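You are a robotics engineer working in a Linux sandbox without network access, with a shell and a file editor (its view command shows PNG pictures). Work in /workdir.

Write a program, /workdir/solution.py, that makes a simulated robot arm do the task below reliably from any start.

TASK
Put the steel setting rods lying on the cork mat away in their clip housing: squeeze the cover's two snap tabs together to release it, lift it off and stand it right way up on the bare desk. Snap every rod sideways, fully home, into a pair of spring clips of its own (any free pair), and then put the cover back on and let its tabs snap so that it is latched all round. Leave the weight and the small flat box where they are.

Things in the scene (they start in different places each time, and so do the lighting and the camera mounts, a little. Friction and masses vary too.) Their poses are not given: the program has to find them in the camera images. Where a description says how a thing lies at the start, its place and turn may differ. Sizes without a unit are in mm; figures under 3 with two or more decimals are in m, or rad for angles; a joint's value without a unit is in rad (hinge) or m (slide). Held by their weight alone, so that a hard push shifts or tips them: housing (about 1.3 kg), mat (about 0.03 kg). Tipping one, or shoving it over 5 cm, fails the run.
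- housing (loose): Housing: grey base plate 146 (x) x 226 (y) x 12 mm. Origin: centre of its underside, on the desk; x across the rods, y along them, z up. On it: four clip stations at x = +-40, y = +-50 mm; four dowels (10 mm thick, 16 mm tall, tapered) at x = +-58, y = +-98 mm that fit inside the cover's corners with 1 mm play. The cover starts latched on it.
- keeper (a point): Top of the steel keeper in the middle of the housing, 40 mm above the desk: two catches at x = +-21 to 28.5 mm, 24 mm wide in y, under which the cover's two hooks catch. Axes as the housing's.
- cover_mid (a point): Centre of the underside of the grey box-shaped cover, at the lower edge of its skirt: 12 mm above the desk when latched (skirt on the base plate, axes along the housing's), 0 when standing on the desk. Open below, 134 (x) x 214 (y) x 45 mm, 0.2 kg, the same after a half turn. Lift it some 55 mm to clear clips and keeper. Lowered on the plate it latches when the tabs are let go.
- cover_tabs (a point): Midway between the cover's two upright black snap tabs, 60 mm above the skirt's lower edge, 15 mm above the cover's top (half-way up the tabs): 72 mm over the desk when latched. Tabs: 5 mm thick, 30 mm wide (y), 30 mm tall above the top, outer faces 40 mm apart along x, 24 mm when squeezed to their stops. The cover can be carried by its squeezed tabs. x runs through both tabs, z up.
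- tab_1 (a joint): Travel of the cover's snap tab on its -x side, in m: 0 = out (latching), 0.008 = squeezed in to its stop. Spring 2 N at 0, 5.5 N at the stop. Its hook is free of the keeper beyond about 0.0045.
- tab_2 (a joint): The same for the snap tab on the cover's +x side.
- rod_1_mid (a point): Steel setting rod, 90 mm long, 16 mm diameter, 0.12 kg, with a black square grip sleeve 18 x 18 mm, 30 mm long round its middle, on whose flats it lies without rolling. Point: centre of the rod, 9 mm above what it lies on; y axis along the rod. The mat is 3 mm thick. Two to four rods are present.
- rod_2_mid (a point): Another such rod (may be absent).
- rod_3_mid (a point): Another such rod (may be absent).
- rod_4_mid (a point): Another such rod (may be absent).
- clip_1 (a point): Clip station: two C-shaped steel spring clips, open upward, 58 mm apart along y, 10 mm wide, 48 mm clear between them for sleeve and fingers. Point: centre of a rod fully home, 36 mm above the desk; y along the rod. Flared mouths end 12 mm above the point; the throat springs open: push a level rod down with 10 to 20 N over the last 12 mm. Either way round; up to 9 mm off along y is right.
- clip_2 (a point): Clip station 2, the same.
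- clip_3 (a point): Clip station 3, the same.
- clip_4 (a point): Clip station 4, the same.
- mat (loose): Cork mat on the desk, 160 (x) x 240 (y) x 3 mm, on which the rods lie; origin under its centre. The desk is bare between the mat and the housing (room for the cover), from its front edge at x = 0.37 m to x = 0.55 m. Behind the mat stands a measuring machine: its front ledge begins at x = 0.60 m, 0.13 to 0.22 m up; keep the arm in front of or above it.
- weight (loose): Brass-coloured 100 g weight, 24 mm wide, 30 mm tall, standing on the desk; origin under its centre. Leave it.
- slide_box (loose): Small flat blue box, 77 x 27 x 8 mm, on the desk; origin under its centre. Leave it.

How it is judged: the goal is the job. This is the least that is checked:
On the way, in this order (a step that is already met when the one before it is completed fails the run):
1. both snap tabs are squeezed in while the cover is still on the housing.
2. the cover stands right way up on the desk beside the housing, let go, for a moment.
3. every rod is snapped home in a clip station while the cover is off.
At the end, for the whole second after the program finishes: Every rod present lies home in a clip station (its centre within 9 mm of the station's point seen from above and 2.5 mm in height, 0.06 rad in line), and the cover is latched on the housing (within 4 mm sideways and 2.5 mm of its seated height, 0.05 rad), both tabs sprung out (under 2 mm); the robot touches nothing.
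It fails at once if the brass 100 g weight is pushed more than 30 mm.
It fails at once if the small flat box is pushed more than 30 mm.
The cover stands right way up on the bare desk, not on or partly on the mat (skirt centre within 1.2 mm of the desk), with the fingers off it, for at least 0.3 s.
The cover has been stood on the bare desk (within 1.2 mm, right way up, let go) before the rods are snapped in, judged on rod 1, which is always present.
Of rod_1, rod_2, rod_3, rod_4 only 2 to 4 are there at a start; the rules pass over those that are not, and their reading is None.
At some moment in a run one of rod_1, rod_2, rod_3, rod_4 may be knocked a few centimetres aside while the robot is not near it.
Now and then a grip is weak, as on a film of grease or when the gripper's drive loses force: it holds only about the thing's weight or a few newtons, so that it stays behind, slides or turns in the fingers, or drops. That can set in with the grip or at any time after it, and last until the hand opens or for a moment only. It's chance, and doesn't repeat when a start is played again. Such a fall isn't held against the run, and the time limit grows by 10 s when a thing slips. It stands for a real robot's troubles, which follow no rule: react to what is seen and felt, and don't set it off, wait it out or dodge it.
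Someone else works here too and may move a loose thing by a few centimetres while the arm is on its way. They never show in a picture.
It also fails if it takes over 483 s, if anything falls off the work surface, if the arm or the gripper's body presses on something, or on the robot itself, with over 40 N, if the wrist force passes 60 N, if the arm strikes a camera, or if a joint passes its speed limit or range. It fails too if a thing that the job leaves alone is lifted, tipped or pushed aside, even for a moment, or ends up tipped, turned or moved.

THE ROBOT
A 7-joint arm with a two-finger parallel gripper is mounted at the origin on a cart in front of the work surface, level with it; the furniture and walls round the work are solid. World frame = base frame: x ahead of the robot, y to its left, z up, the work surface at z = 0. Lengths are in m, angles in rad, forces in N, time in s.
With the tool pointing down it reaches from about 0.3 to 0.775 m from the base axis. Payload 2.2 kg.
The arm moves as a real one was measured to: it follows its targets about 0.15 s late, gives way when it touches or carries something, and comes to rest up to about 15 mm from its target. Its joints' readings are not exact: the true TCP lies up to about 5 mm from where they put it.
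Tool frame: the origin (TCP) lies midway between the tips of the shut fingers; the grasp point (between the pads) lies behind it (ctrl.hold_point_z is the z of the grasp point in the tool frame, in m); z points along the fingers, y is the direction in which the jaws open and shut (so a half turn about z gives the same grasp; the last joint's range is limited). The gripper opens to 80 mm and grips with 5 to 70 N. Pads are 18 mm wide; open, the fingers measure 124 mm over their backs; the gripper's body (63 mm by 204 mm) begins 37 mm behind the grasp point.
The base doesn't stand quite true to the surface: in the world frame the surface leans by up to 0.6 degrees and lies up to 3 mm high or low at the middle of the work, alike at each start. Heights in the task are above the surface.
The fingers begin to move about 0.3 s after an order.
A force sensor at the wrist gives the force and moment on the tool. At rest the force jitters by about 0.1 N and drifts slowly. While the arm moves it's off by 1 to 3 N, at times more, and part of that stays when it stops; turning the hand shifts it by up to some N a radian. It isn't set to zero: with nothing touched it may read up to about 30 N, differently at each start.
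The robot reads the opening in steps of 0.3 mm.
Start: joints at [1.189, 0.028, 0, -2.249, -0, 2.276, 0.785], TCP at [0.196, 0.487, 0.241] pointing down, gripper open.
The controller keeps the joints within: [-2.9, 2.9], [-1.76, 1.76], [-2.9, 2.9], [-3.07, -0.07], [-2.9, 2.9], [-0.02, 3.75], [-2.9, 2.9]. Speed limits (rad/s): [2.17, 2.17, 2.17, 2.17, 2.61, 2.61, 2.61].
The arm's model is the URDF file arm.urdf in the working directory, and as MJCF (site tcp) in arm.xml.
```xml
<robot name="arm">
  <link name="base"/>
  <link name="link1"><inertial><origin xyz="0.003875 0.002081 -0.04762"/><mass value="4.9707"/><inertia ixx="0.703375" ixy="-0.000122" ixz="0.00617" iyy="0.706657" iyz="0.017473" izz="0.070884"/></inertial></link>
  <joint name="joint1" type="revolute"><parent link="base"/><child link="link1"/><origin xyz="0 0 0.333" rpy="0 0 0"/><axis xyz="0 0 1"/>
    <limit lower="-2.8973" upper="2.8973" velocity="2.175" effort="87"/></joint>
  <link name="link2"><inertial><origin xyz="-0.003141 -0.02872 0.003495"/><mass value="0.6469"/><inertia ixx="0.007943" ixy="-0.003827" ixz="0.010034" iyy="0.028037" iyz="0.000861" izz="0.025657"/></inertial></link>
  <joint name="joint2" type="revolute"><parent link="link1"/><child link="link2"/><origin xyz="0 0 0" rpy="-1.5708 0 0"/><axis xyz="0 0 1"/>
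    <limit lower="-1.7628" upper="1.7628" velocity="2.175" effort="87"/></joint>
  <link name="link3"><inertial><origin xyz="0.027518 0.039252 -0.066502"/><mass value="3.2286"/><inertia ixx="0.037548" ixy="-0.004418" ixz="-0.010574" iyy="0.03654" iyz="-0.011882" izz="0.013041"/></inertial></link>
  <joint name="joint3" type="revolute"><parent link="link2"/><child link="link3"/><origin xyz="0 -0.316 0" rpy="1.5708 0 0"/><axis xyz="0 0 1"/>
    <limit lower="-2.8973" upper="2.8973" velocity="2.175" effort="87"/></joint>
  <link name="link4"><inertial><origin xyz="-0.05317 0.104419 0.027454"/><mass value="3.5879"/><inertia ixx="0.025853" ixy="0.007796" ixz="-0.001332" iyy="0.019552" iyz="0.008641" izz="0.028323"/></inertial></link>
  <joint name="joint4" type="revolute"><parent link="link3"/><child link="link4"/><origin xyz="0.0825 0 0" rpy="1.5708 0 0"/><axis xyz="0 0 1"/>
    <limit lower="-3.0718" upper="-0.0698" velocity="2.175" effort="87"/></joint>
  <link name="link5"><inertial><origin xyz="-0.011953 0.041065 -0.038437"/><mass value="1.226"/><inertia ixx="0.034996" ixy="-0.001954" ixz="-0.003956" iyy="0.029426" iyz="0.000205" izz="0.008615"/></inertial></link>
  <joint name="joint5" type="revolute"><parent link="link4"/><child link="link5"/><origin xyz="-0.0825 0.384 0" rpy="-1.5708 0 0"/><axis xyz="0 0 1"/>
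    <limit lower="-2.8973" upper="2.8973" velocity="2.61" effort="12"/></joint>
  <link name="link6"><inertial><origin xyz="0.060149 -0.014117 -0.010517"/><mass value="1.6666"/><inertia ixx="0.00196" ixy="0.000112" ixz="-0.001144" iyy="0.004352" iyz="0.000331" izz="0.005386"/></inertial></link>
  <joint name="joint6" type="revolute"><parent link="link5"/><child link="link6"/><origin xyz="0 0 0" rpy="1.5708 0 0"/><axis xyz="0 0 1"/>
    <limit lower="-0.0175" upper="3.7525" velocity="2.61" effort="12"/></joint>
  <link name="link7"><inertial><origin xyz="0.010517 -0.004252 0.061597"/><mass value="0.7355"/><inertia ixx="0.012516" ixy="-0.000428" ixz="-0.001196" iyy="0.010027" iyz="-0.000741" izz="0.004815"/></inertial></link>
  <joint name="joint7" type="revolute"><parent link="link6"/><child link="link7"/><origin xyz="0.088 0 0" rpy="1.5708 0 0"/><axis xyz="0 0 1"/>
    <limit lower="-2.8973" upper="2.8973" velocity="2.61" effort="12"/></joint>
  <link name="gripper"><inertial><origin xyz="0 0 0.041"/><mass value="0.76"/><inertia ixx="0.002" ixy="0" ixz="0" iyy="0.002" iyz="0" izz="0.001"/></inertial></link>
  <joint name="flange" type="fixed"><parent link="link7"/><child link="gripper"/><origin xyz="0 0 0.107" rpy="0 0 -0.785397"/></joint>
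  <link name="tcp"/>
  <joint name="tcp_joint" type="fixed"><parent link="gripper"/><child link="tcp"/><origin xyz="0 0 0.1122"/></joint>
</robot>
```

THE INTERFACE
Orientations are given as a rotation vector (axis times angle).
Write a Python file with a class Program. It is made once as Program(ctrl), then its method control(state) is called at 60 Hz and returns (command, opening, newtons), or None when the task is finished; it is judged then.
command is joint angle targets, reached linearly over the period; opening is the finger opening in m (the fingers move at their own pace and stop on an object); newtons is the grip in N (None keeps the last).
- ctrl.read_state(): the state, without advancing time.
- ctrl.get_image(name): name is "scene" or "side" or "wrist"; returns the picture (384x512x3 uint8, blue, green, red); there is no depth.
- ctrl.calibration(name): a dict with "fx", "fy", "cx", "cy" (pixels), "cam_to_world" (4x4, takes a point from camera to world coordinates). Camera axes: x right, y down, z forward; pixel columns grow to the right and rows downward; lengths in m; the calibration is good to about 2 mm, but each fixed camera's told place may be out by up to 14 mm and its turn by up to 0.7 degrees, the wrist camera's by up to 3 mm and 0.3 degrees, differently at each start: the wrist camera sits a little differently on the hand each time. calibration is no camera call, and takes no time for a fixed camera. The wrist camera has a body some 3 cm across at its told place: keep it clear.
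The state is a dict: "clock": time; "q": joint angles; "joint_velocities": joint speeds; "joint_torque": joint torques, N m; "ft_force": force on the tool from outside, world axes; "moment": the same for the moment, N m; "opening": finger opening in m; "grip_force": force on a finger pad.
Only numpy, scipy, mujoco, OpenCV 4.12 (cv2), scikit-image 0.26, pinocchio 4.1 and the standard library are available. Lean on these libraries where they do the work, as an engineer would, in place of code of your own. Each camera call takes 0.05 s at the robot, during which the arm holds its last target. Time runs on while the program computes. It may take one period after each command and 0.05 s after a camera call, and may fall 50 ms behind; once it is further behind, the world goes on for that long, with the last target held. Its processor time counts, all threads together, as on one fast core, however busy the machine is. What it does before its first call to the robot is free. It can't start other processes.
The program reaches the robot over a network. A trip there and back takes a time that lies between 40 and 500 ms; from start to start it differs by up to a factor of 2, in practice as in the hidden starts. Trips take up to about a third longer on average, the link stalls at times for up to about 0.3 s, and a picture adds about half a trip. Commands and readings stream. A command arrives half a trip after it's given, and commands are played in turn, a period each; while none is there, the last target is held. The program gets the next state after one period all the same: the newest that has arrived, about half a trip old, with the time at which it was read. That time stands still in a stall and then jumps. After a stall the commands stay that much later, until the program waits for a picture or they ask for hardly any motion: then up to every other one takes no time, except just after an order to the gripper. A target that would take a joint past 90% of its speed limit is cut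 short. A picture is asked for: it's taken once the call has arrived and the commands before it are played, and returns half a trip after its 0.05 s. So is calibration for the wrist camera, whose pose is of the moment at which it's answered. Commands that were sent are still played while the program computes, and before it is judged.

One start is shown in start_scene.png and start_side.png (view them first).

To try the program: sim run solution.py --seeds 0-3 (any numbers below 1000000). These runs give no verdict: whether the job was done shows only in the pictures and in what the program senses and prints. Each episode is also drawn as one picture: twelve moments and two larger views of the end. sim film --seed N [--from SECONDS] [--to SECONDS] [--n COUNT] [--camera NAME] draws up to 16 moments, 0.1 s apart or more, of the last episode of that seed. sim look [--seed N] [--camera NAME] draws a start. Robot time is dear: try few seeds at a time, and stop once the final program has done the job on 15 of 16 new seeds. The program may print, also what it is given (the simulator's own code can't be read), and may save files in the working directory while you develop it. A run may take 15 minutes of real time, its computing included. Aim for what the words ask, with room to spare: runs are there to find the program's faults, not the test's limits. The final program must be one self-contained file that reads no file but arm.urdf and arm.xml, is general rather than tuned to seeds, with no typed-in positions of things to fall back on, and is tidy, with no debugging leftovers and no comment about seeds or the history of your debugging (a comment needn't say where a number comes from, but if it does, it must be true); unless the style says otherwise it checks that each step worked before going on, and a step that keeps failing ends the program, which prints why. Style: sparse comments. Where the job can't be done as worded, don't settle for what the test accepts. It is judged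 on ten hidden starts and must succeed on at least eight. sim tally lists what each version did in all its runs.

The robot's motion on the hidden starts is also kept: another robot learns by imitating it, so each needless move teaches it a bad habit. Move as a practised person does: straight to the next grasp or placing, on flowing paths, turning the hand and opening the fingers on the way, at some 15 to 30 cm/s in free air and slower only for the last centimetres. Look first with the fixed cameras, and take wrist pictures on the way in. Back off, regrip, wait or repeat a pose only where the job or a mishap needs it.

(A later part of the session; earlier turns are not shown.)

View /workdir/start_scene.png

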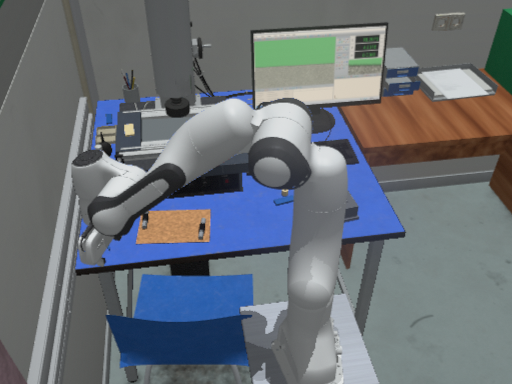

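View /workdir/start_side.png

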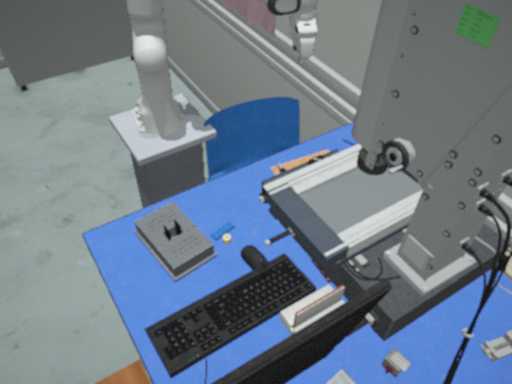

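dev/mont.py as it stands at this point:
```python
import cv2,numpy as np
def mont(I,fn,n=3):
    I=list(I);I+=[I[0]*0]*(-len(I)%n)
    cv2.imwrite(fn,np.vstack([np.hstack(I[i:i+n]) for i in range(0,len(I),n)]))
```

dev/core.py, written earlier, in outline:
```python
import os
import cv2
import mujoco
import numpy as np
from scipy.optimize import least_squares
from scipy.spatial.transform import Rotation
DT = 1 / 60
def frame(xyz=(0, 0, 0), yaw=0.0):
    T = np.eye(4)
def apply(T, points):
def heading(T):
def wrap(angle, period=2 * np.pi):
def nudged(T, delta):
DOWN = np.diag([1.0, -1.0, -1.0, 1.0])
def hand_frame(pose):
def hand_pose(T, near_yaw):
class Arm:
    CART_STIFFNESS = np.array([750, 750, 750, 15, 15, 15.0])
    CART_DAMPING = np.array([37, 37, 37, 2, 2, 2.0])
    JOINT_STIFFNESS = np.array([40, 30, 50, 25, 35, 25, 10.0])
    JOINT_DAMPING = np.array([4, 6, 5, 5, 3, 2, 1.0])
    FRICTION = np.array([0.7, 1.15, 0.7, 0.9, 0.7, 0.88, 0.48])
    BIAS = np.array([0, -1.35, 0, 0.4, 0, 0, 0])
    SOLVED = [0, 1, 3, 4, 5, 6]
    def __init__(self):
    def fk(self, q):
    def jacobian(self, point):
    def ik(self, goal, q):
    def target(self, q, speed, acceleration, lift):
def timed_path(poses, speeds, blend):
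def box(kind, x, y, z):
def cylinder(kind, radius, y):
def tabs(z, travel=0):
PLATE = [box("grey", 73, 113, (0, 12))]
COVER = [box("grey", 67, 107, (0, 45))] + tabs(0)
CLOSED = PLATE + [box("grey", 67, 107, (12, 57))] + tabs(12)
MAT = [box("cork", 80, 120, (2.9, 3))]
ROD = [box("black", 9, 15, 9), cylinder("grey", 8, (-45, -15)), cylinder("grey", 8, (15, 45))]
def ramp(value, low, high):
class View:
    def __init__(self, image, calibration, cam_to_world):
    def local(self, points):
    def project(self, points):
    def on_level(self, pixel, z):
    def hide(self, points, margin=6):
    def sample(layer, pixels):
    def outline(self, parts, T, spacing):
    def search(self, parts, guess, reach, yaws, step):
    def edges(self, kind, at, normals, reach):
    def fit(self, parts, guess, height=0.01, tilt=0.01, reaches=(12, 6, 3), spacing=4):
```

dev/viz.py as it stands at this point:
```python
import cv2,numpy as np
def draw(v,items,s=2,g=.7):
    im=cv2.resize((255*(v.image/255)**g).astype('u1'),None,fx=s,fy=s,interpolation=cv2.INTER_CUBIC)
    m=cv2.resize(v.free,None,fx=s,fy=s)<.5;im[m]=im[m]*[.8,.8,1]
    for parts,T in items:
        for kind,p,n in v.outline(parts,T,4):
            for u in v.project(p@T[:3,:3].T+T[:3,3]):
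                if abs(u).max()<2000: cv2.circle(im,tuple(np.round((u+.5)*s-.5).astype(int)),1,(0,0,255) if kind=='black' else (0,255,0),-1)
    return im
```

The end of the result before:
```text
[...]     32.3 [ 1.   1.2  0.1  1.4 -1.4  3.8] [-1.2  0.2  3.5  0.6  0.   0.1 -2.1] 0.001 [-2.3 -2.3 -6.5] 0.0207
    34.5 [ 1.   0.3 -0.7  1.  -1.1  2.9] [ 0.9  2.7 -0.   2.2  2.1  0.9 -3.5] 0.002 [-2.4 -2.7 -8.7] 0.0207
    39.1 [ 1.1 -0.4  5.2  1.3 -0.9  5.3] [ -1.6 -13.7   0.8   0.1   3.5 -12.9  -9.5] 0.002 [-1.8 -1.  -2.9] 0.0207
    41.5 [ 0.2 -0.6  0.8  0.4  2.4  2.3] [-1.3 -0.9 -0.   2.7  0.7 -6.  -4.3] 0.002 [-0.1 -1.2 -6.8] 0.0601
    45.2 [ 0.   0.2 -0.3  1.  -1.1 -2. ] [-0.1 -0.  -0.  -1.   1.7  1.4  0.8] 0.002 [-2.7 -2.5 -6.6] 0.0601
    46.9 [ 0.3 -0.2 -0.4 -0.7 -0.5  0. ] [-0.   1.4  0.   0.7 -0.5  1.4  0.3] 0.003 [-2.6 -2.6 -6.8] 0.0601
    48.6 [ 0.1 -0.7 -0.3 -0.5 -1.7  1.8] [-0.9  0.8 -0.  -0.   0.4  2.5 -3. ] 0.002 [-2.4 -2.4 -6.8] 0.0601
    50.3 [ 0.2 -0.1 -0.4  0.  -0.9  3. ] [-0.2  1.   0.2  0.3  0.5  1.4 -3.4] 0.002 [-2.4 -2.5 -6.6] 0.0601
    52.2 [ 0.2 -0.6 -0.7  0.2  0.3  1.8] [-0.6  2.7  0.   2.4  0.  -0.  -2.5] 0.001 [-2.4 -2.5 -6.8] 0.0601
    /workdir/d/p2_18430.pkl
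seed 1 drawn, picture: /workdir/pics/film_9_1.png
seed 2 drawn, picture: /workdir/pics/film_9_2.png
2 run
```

```bash
cd /workdir/dev; python3 -c "
import pickle;from mont import *
l,p=pickle.load(open('../d/p2_18430.pkl','rb'));mont([x[1] for x in p[14:]],'../m1.png')
l,p=pickle.load(open('../d/p2_80592.pkl','rb'));f=lambda i:(255*(cv2.resize(i,None,fx=1.8,fy=1.8,interpolation=2)/255.)**.7).astype('u1');mont([f(x[1]) for x in p[-4:]],'../m2.png',2)"
```

View /workdir/m1.png

View /workdir/m2.png

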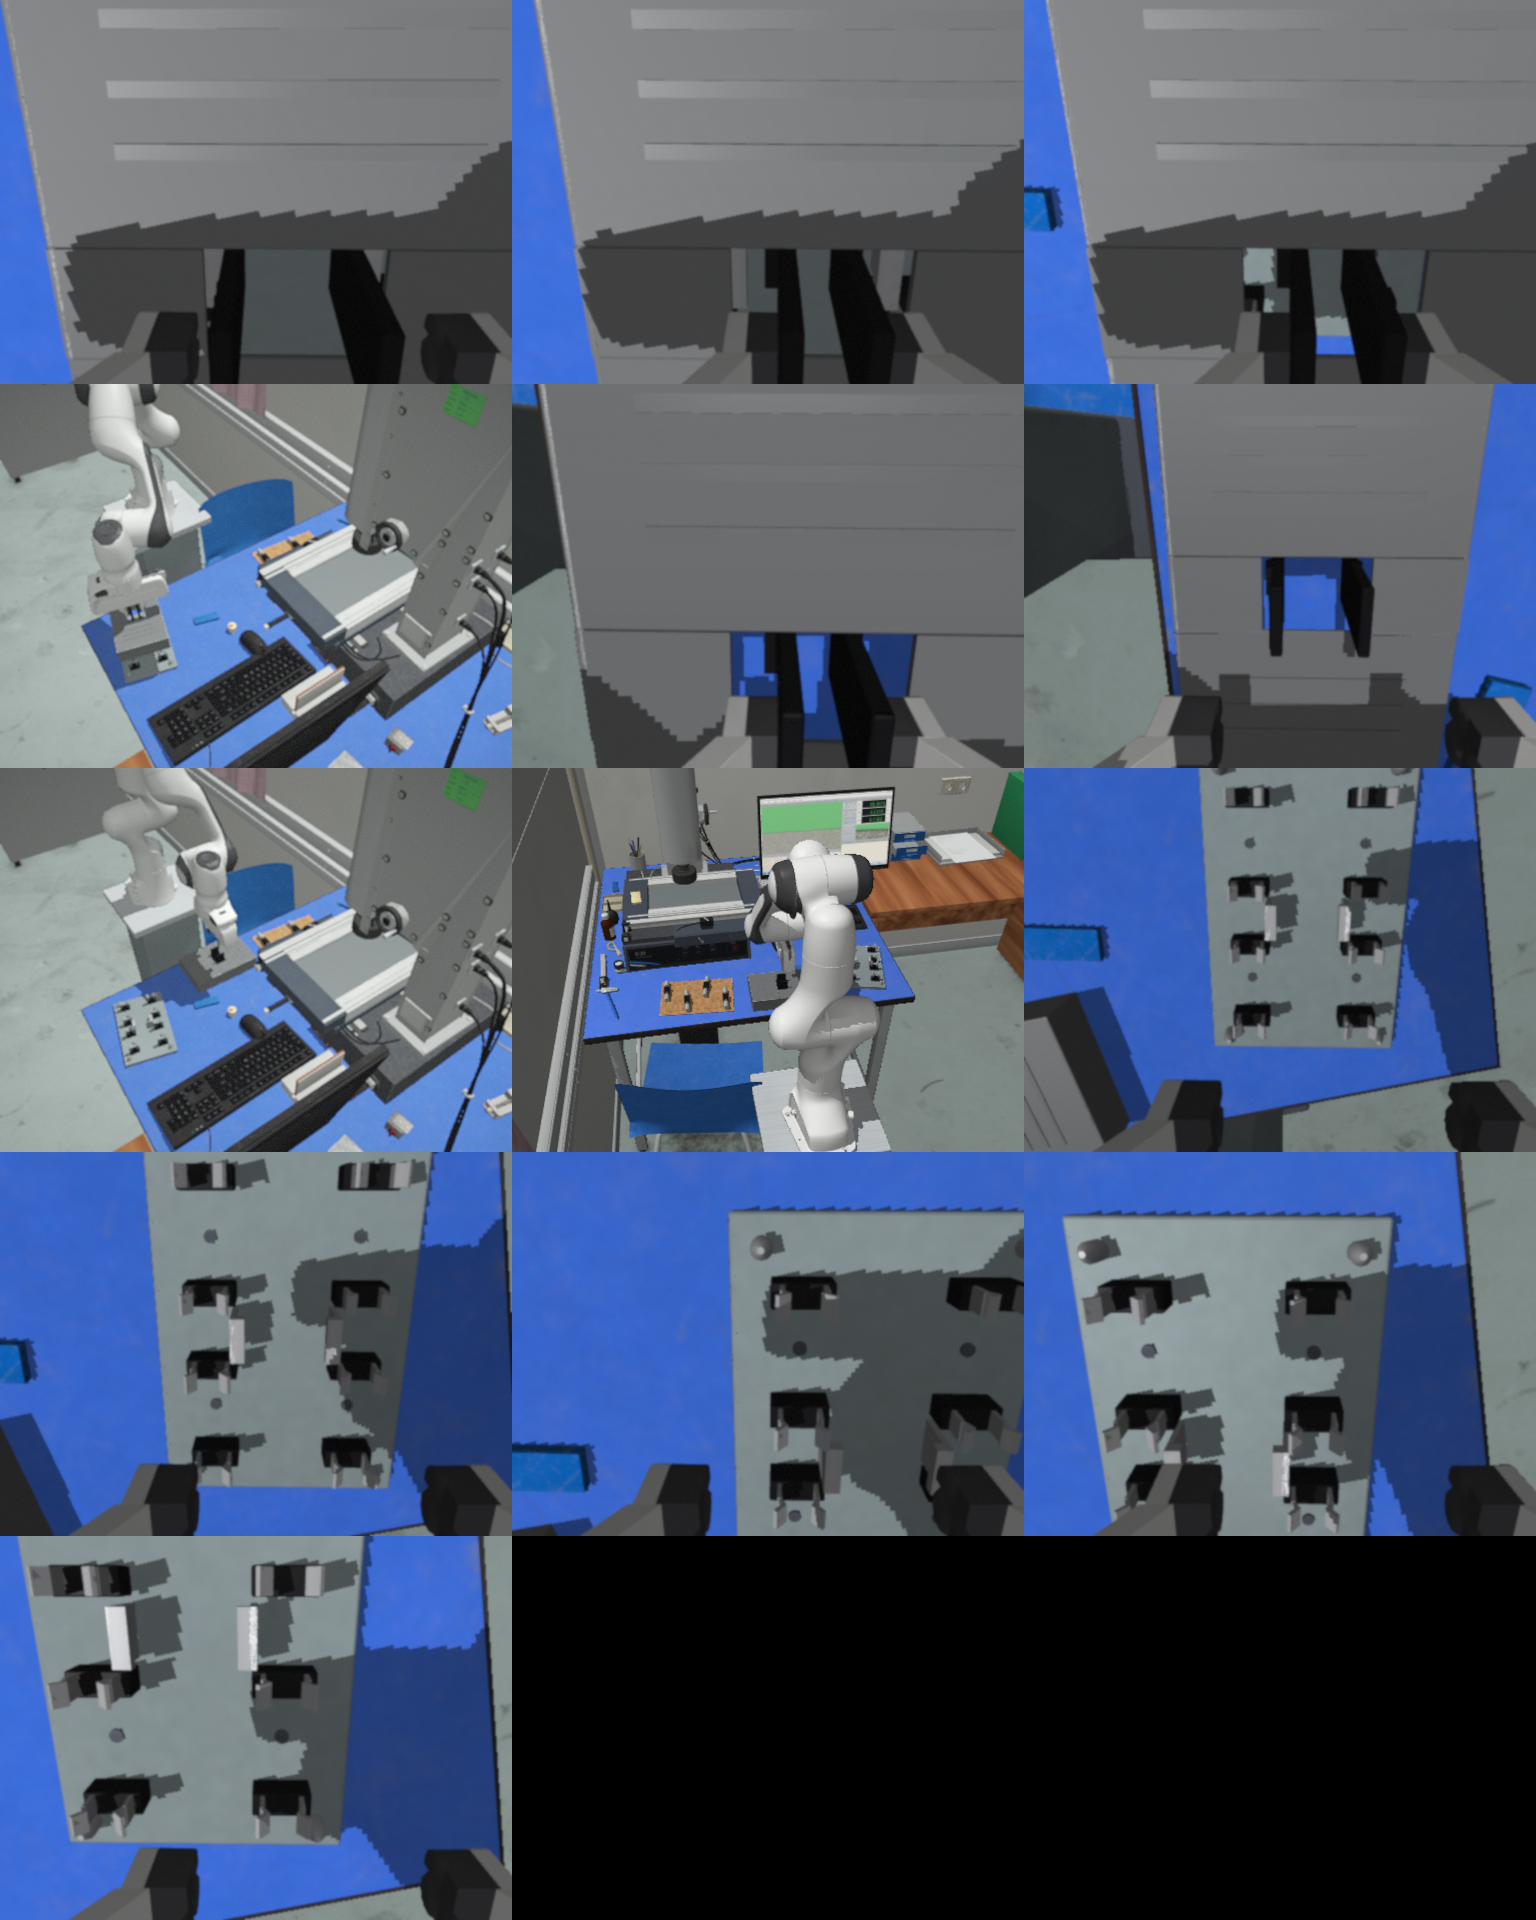

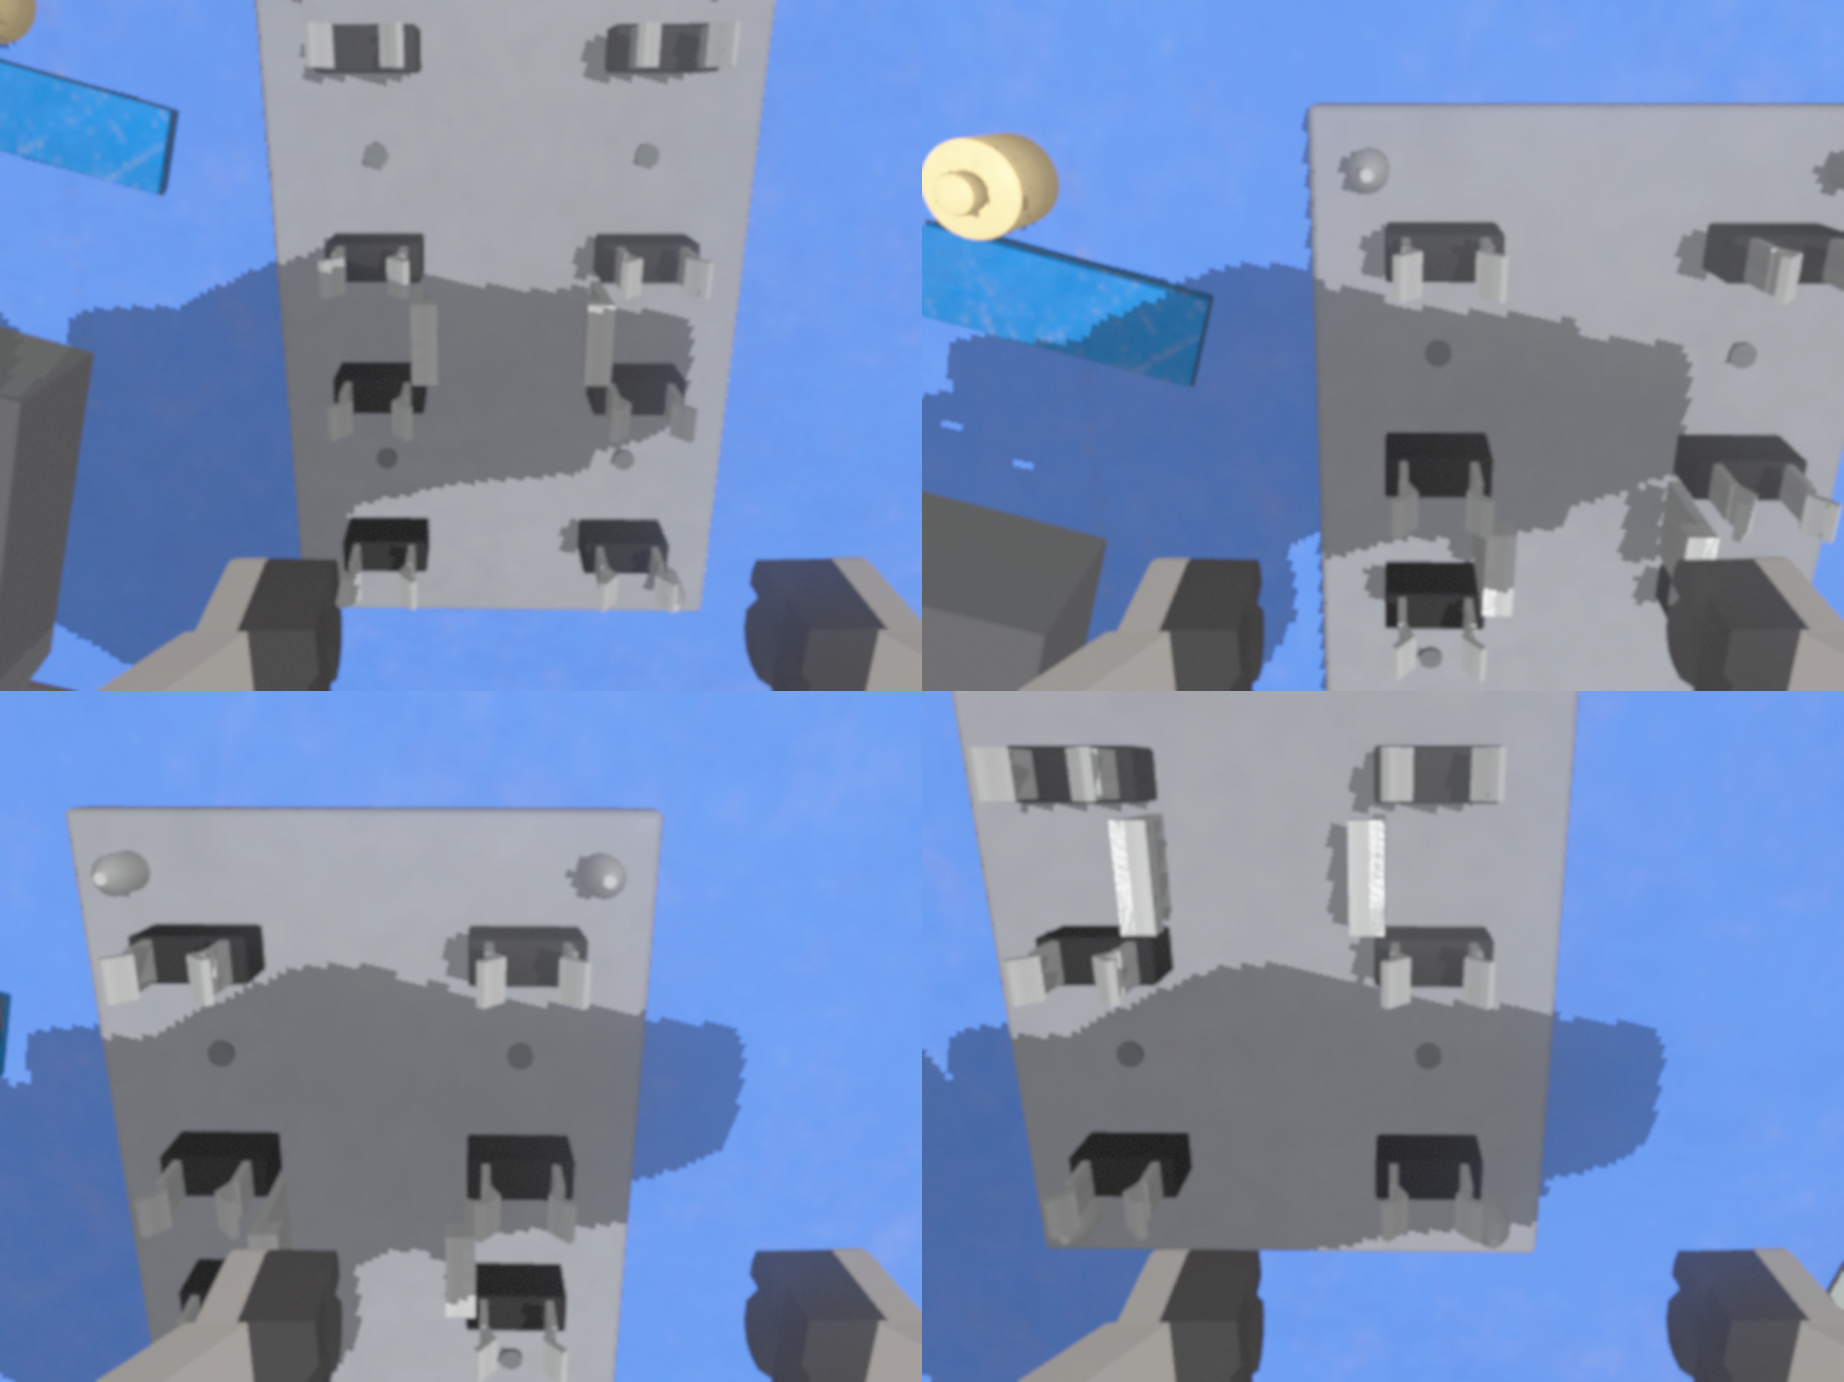

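```bash
cd /workdir; cat > dev/ba.py <<'E'
import sys,pickle,glob,time;sys.path.insert(0,'dev')
from core import *;from viz import *;from mont import *
np.set_printoptions(precision=1,suppress=True,linewidth=160)
A=Arm();obs=[];objs={}
for si,f in enumerate(['d/p2_80592.pkl','d/p2_18430.pkl']):
    l,P=pickle.load(open(f,'rb'))
    _,i,c,_=P[0];v=View(i,c,c['cam_to_world']);_,H=v.search(CLOSED,frame((.55,-.1,0)),.3,np.arange(0,np.pi,.2),.012)
    W=[p for p in P if p[0]=='wrist']
    X=np.linalg.inv(A.fk(W[0][3]['q']))@W[0][2]['cam_to_world']
    for k,(n,i,c,st) in enumerate(W):
        if 1<=k<=6: M,G,o=MAT,frame((.49,.3,0)),0
        elif 7<=k<=11: M,G,o=CLOSED,H,1
        elif k>=17: M,G,o=PLATE,H,2
        else: continue
        v=View(i,c,A.fk(st['q'])@X);v.free[305:,:]=0
        s,T=v.search(M,G,.05,np.arange(-.2,.21,.07),.005);T,q=v.fit(M,T,.01,.03)
        print(si,k,T[:3,3]*1e3,T[:2,2]*1e3,round(heading(T),4),round(q,2),(np.linalg.inv(v.camera)@c['cam_to_world'])[:3,3]*1e3)
        objs.setdefault((si,o),T);rows=[]
        for kind,p,n in v.outline(M,T,5):
            if kind=='black' : continue
            at=v.project(apply(T,p));sh,vis,fo=v.edges(kind,at,n,3);rows.append(np.column_stack([p,n,(at*n).sum(1)+sh])[vis&fo&(abs(sh)<2)])
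        obs.append((si,o,st['q'],np.vstack(rows)))
keys=list(objs);print(X)
def res(x,mask):
    x=x*mask;out=[]
    for si,o,q,r in obs:
        cam=A.fk(q+x[4+7*si*PER:11+7*si*PER]*1e-3)@nudged(X,x[18+6*si:24+6*si]*1e-3)
        j=30+6*keys.index((si,o));p=(apply(nudged(objs[si,o],x[j:j+6]*1e-3),r[:,:3])-cam[:3,3])@cam[:3,:3];u=p[:,:2]/p[:,2:]
        u=u*(1+x[3]*1e-3*(u**2).sum(1,keepdims=True))*(c['fx']+x[0])+[c['cx']+x[1],c['cy']+x[2]]
        out.append((u*r[:,3:5]).sum(1)-r[:,5])
    return np.concatenate(out+[x[4:18]/10,x*1e-4])
for name,off,PER in(('cam',range(18),0),('cam+intr',range(4,18),0),('cam+joint',range(4),0),('all',[],0),('all per',[],1)):
    m=np.ones(30+6*len(keys));m[list(off)]=0
    R=least_squares(res,m*0,args=(m,),loss='soft_l1',f_scale=.5,max_nfev=25,diff_step=None,x_scale='jac');x=R.x*m
    print(name,'rms',np.sqrt(np.mean(R.fun**2)),'\n intr',x[:4],'joint',x[4:18],'\n cam',x[18:24],x[24:30])
    for n,k in enumerate(keys): T=nudged(objs[k],x[30+6*n:36+6*n]*1e-3);print('  ',k,T[:3,3]*1e3,T[:2,2]*1e3)
E
python3 dev/ba.py
```

```text
0 1 [528.8 289.8   2.1] [-21.7   9.3] 0.0288 0.97 [-0.  0. -0.]
0 2 [529.1 286.1   2.2] [-23.9  11.3] 0.029 0.97 [-0.  0. -0.]
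0 3 [532.7 286.7   2.4] [-27.6   9.6] 0.0291 0.98 [-0. -0. -0.]
0 4 [530.1 288.8   2.3] [-25.    6.5] 0.0328 0.99 [-0.  0. -0.]
0 5 [530.7 286.2   1.6] [-26.2  10.8] 0.03 0.97 [-0.  0. -0.]
0 6 [534.5 287.1   3.1] [-28.   10.1] 0.0272 0.97 [-0.  0. -0.]
0 7 [ 577.4 -249.4    0.4] [-9.5 21. ] 1.8579 0.82 [-0.  0. -0.]
0 8 [ 579.4 -244.6    0.3] [-8.4 19.2] 1.8576 0.8 [-0.  0. -0.]
0 9 [ 576.2 -245.8    0.9] [-12.   18.7] 1.8593 0.91 [-0.  0. -0.]
0 10 [ 576.4 -243.7    0.4] [-6.7 18.6] 1.8599 0.91 [-0.  0. -0.]
0 11 [ 576.1 -241.8    0.5] [-4.9 19.4] 1.8621 0.8 [-0.  0. -0.]
0 17 [ 575.6 -245.1   -0.8] [-11.3  18.9] 1.8598 1.0 [-0.  0. -0.]
0 18 [ 558.7 -247.9   -0.5] [-2.2 -0.7] 1.8615 1.0 [-0.  0.  0.]
0 19 [ 578.2 -242.5    5.6] [-8.7  1.5] 1.8628 0.99 [-0.  0. -0.]
0 20 [ 575.5 -243.5   -1.3] [-3.4  5.1] 1.8604 0.99 [-0.  0. -0.]
0 21 [ 579.  -238.9   -2.1] [-1.3  0.1] 1.8635 1.0 [-0.  0. -0.]
1 1 [503.9 277.4   1. ] [-25.3  11.4] -0.0677 0.95 [-0. -0.  0.]
1 2 [508.4 276.4   0.9] [-28.7  11.5] -0.0677 0.98 [-0.  0.  0.]
1 3 [509.5 280.8   0.8] [-27.1   5.6] -0.0675 0.98 [-0.  0.  0.]
1 4 [507.1 282.8   0.8] [-24.3   5.4] -0.0644 0.99 [-0.  0.  0.]
1 5 [507.7 280.3   0.2] [-24.4   6.3] -0.067 0.97 [-0.  0.  0.]
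1 6 [511.  281.2   1.4] [-27.9   4. ] -0.0681 0.98 [-0.  0.  0.]
1 7 [ 546.7 -317.2   -0.6] [-8.3 22.4] 1.3394 0.92 [-0. -0.  0.]
1 8 [ 544.9 -310.5   -0.1] [-6.  13.8] 1.3394 0.82 [-0. -0.  0.]
1 9 [ 542.6 -314.8   -0.2] [-2.3 26.2] 1.3396 0.93 [-0. -0.  0.]
1 10 [ 543.3 -312.5   -0.3] [-4.5 23.5] 1.3421 0.87 [-0. -0.  0.]
1 11 [ 542.7 -309.6   -0.6] [-1.6 20. ] 1.3461 0.82 [-0. -0.  0.]
1 17 [ 542.  -313.5   -2.4] [-3.2 22. ] 1.3413 0.99 [-0.  0.  0.]
1 18 [ 527.  -307.4   -1.8] [-7.   1.2] 1.3448 1.0 [-0.  0.  0.]
1 19 [ 543.6 -311.6    4.6] [-3.4  1.3] 1.3449 0.99 [-0. -0.  0.]
1 20 [ 541.1 -311.3   -3.1] [-4.6 -4.6] 1.3465 0.99 [-0. -0.  0.]
1 21 [ 537.2 -306.6   -3.2] [-4.   1.6] 1.3493 1.0 [-0.  0.  0.]
[[-0.  -0.9 -0.3  0.1]
 [ 1.  -0.   0.  -0. ]
 [-0.  -0.3  0.9 -0.1]
 [ 0.   0.   0.   1. ]]
cam rms 1.2929867654465472 
 intr [-0. -0. -0. -0.] joint [-0. -0.  0. -0.  0.  0.  0.  0.  0.  0. -0. -0. -0. -0.] 
 cam [-2.6 12.8 36.  25.4 14.9 36. ] [ 0.5 11.  79.6 29.6  8.6 35.4]
   (0, 0) [530.  286.4 -36.8] [-27.3  17. ]
   (0, 1) [ 578.1 -246.6  -36.7] [-11.8  -3.5]
   (0, 2) [ 577.8 -246.4  -37.6] [ -9.9 -14.4]
   (1, 0) [505.5 278.3 -81.4] [-37.8  15.8]
   (1, 1) [ 545.  -313.   -81.2] [-10.   10.6]
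   (1, 2) [ 544.1 -312.6  -82.2] [-18.3 -17.2]
cam+intr rms 1.2242507080702323 
 intr [-1.9  8.9  4.5  6.9] joint [-0. -0.  0. -0. -0. -0.  0. -0.  0.  0. -0.  0. -0. -0.] 
 cam [-3.7 12.4 -0.1  5.5  6.7 32. ] [-1.5 10.5 -0.1  9.4  3.1 31. ]
   (0, 0) [529.9 286.1   0.3] [-29.6  12.9]
   (0, 1) [ 578.2 -246.7    0.2] [-6.2  5.6]
   (0, 2) [ 577.2 -246.1   -1.2] [-15.1  21.2]
   (1, 0) [505.5 278.1  -0.6] [-34.9  14. ]
   (1, 1) [ 545.  -312.9   -0.4] [-6.5 10.7]
   (1, 2) [ 543.3 -311.9   -2.1] [-4.1 20.4]
cam+joint rms 0.339622591339689 
 intr [ 0. -0.  0.  0.] joint [ -0.   -0.9   1.3   2.   24.6 -12.   -0.   -0.    0.   -0.    0.    0.   -0.    0. ] 
 cam [  1.3   2.  -21.2  -0.4   2.4   7.5] [  2.9  -0.2 -22.9   3.3   0.1   5.1]
   (0, 0) [522.8 291.8  22.4] [-6.8 -1.4]
   (0, 1) [ 578.1 -237.3   21.8] [-8.5 -1.5]
   (0, 2) [ 577.8 -237.4   20.8] [-8.4 -5.6]
   (1, 0) [498.6 283.4  23.2] [-8.2 -1.4]
   (1, 1) [ 546.2 -303.7   22.6] [-5.1 -0. ]
   (1, 2) [ 545.9 -304.1   21.3] [-8.9 -8.3]
all rms 0.3358869972172327 
 intr [-0.2 -0.2 -0.7 -0.3] joint [ -5.3  -3.3   1.3   1.   24.4 -11.8  -0.2  -0.    0.   -0.   -0.    0.    0.   -0. ] 
 cam [ 1.3  1.9 -9.7 -0.2  3.8  7.7] [  3.   -0.2 -10.6   3.5   1.5   5.3]
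   (0, 0) [524.4 289.2  12.2] [-8.2 -1.9]
   (0, 1) [ 577.1 -240.3   11.6] [-10.2  -0.9]
   (0, 2) [ 576.8 -240.3   10.6] [-10.4  -4.2]
   (1, 0) [500.1 280.9  12.1] [-9.5 -1.7]
   (1, 1) [ 544.8 -306.5   11.6] [-6.7  1.2]
   (1, 2) [ 544.6 -306.9   10.3] [-10.5  -6.3]
all per rms 0.33649923053383207 
 intr [-0.2 -0.2 -0.7 -0.5] joint [ -0.   -2.3   1.5   1.1  24.7 -12.    0.   -0.2  -3.    0.6   1.   24.7 -11.4   0. ] 
 cam [  1.4   1.9 -21.2  -0.2   3.7   7.6] [  3.   -0.2 -26.6   3.8   1.4   5.2]
   (0, 0) [522.7 291.9  23.1] [-7.  -1.6]
   (0, 1) [ 578.1 -237.2   22.5] [-9.3 -1.4]
   (0, 2) [ 577.8 -237.2   21.5] [-9.3 -5.5]
   (1, 0) [499.2 283.1  28. ] [-9.5 -1.8]
   (1, 1) [ 546.2 -304.4   27.4] [-6.8  1. ]
   (1, 2) [ 545.9 -304.9   26.1] [-10.4  -6.6]
```

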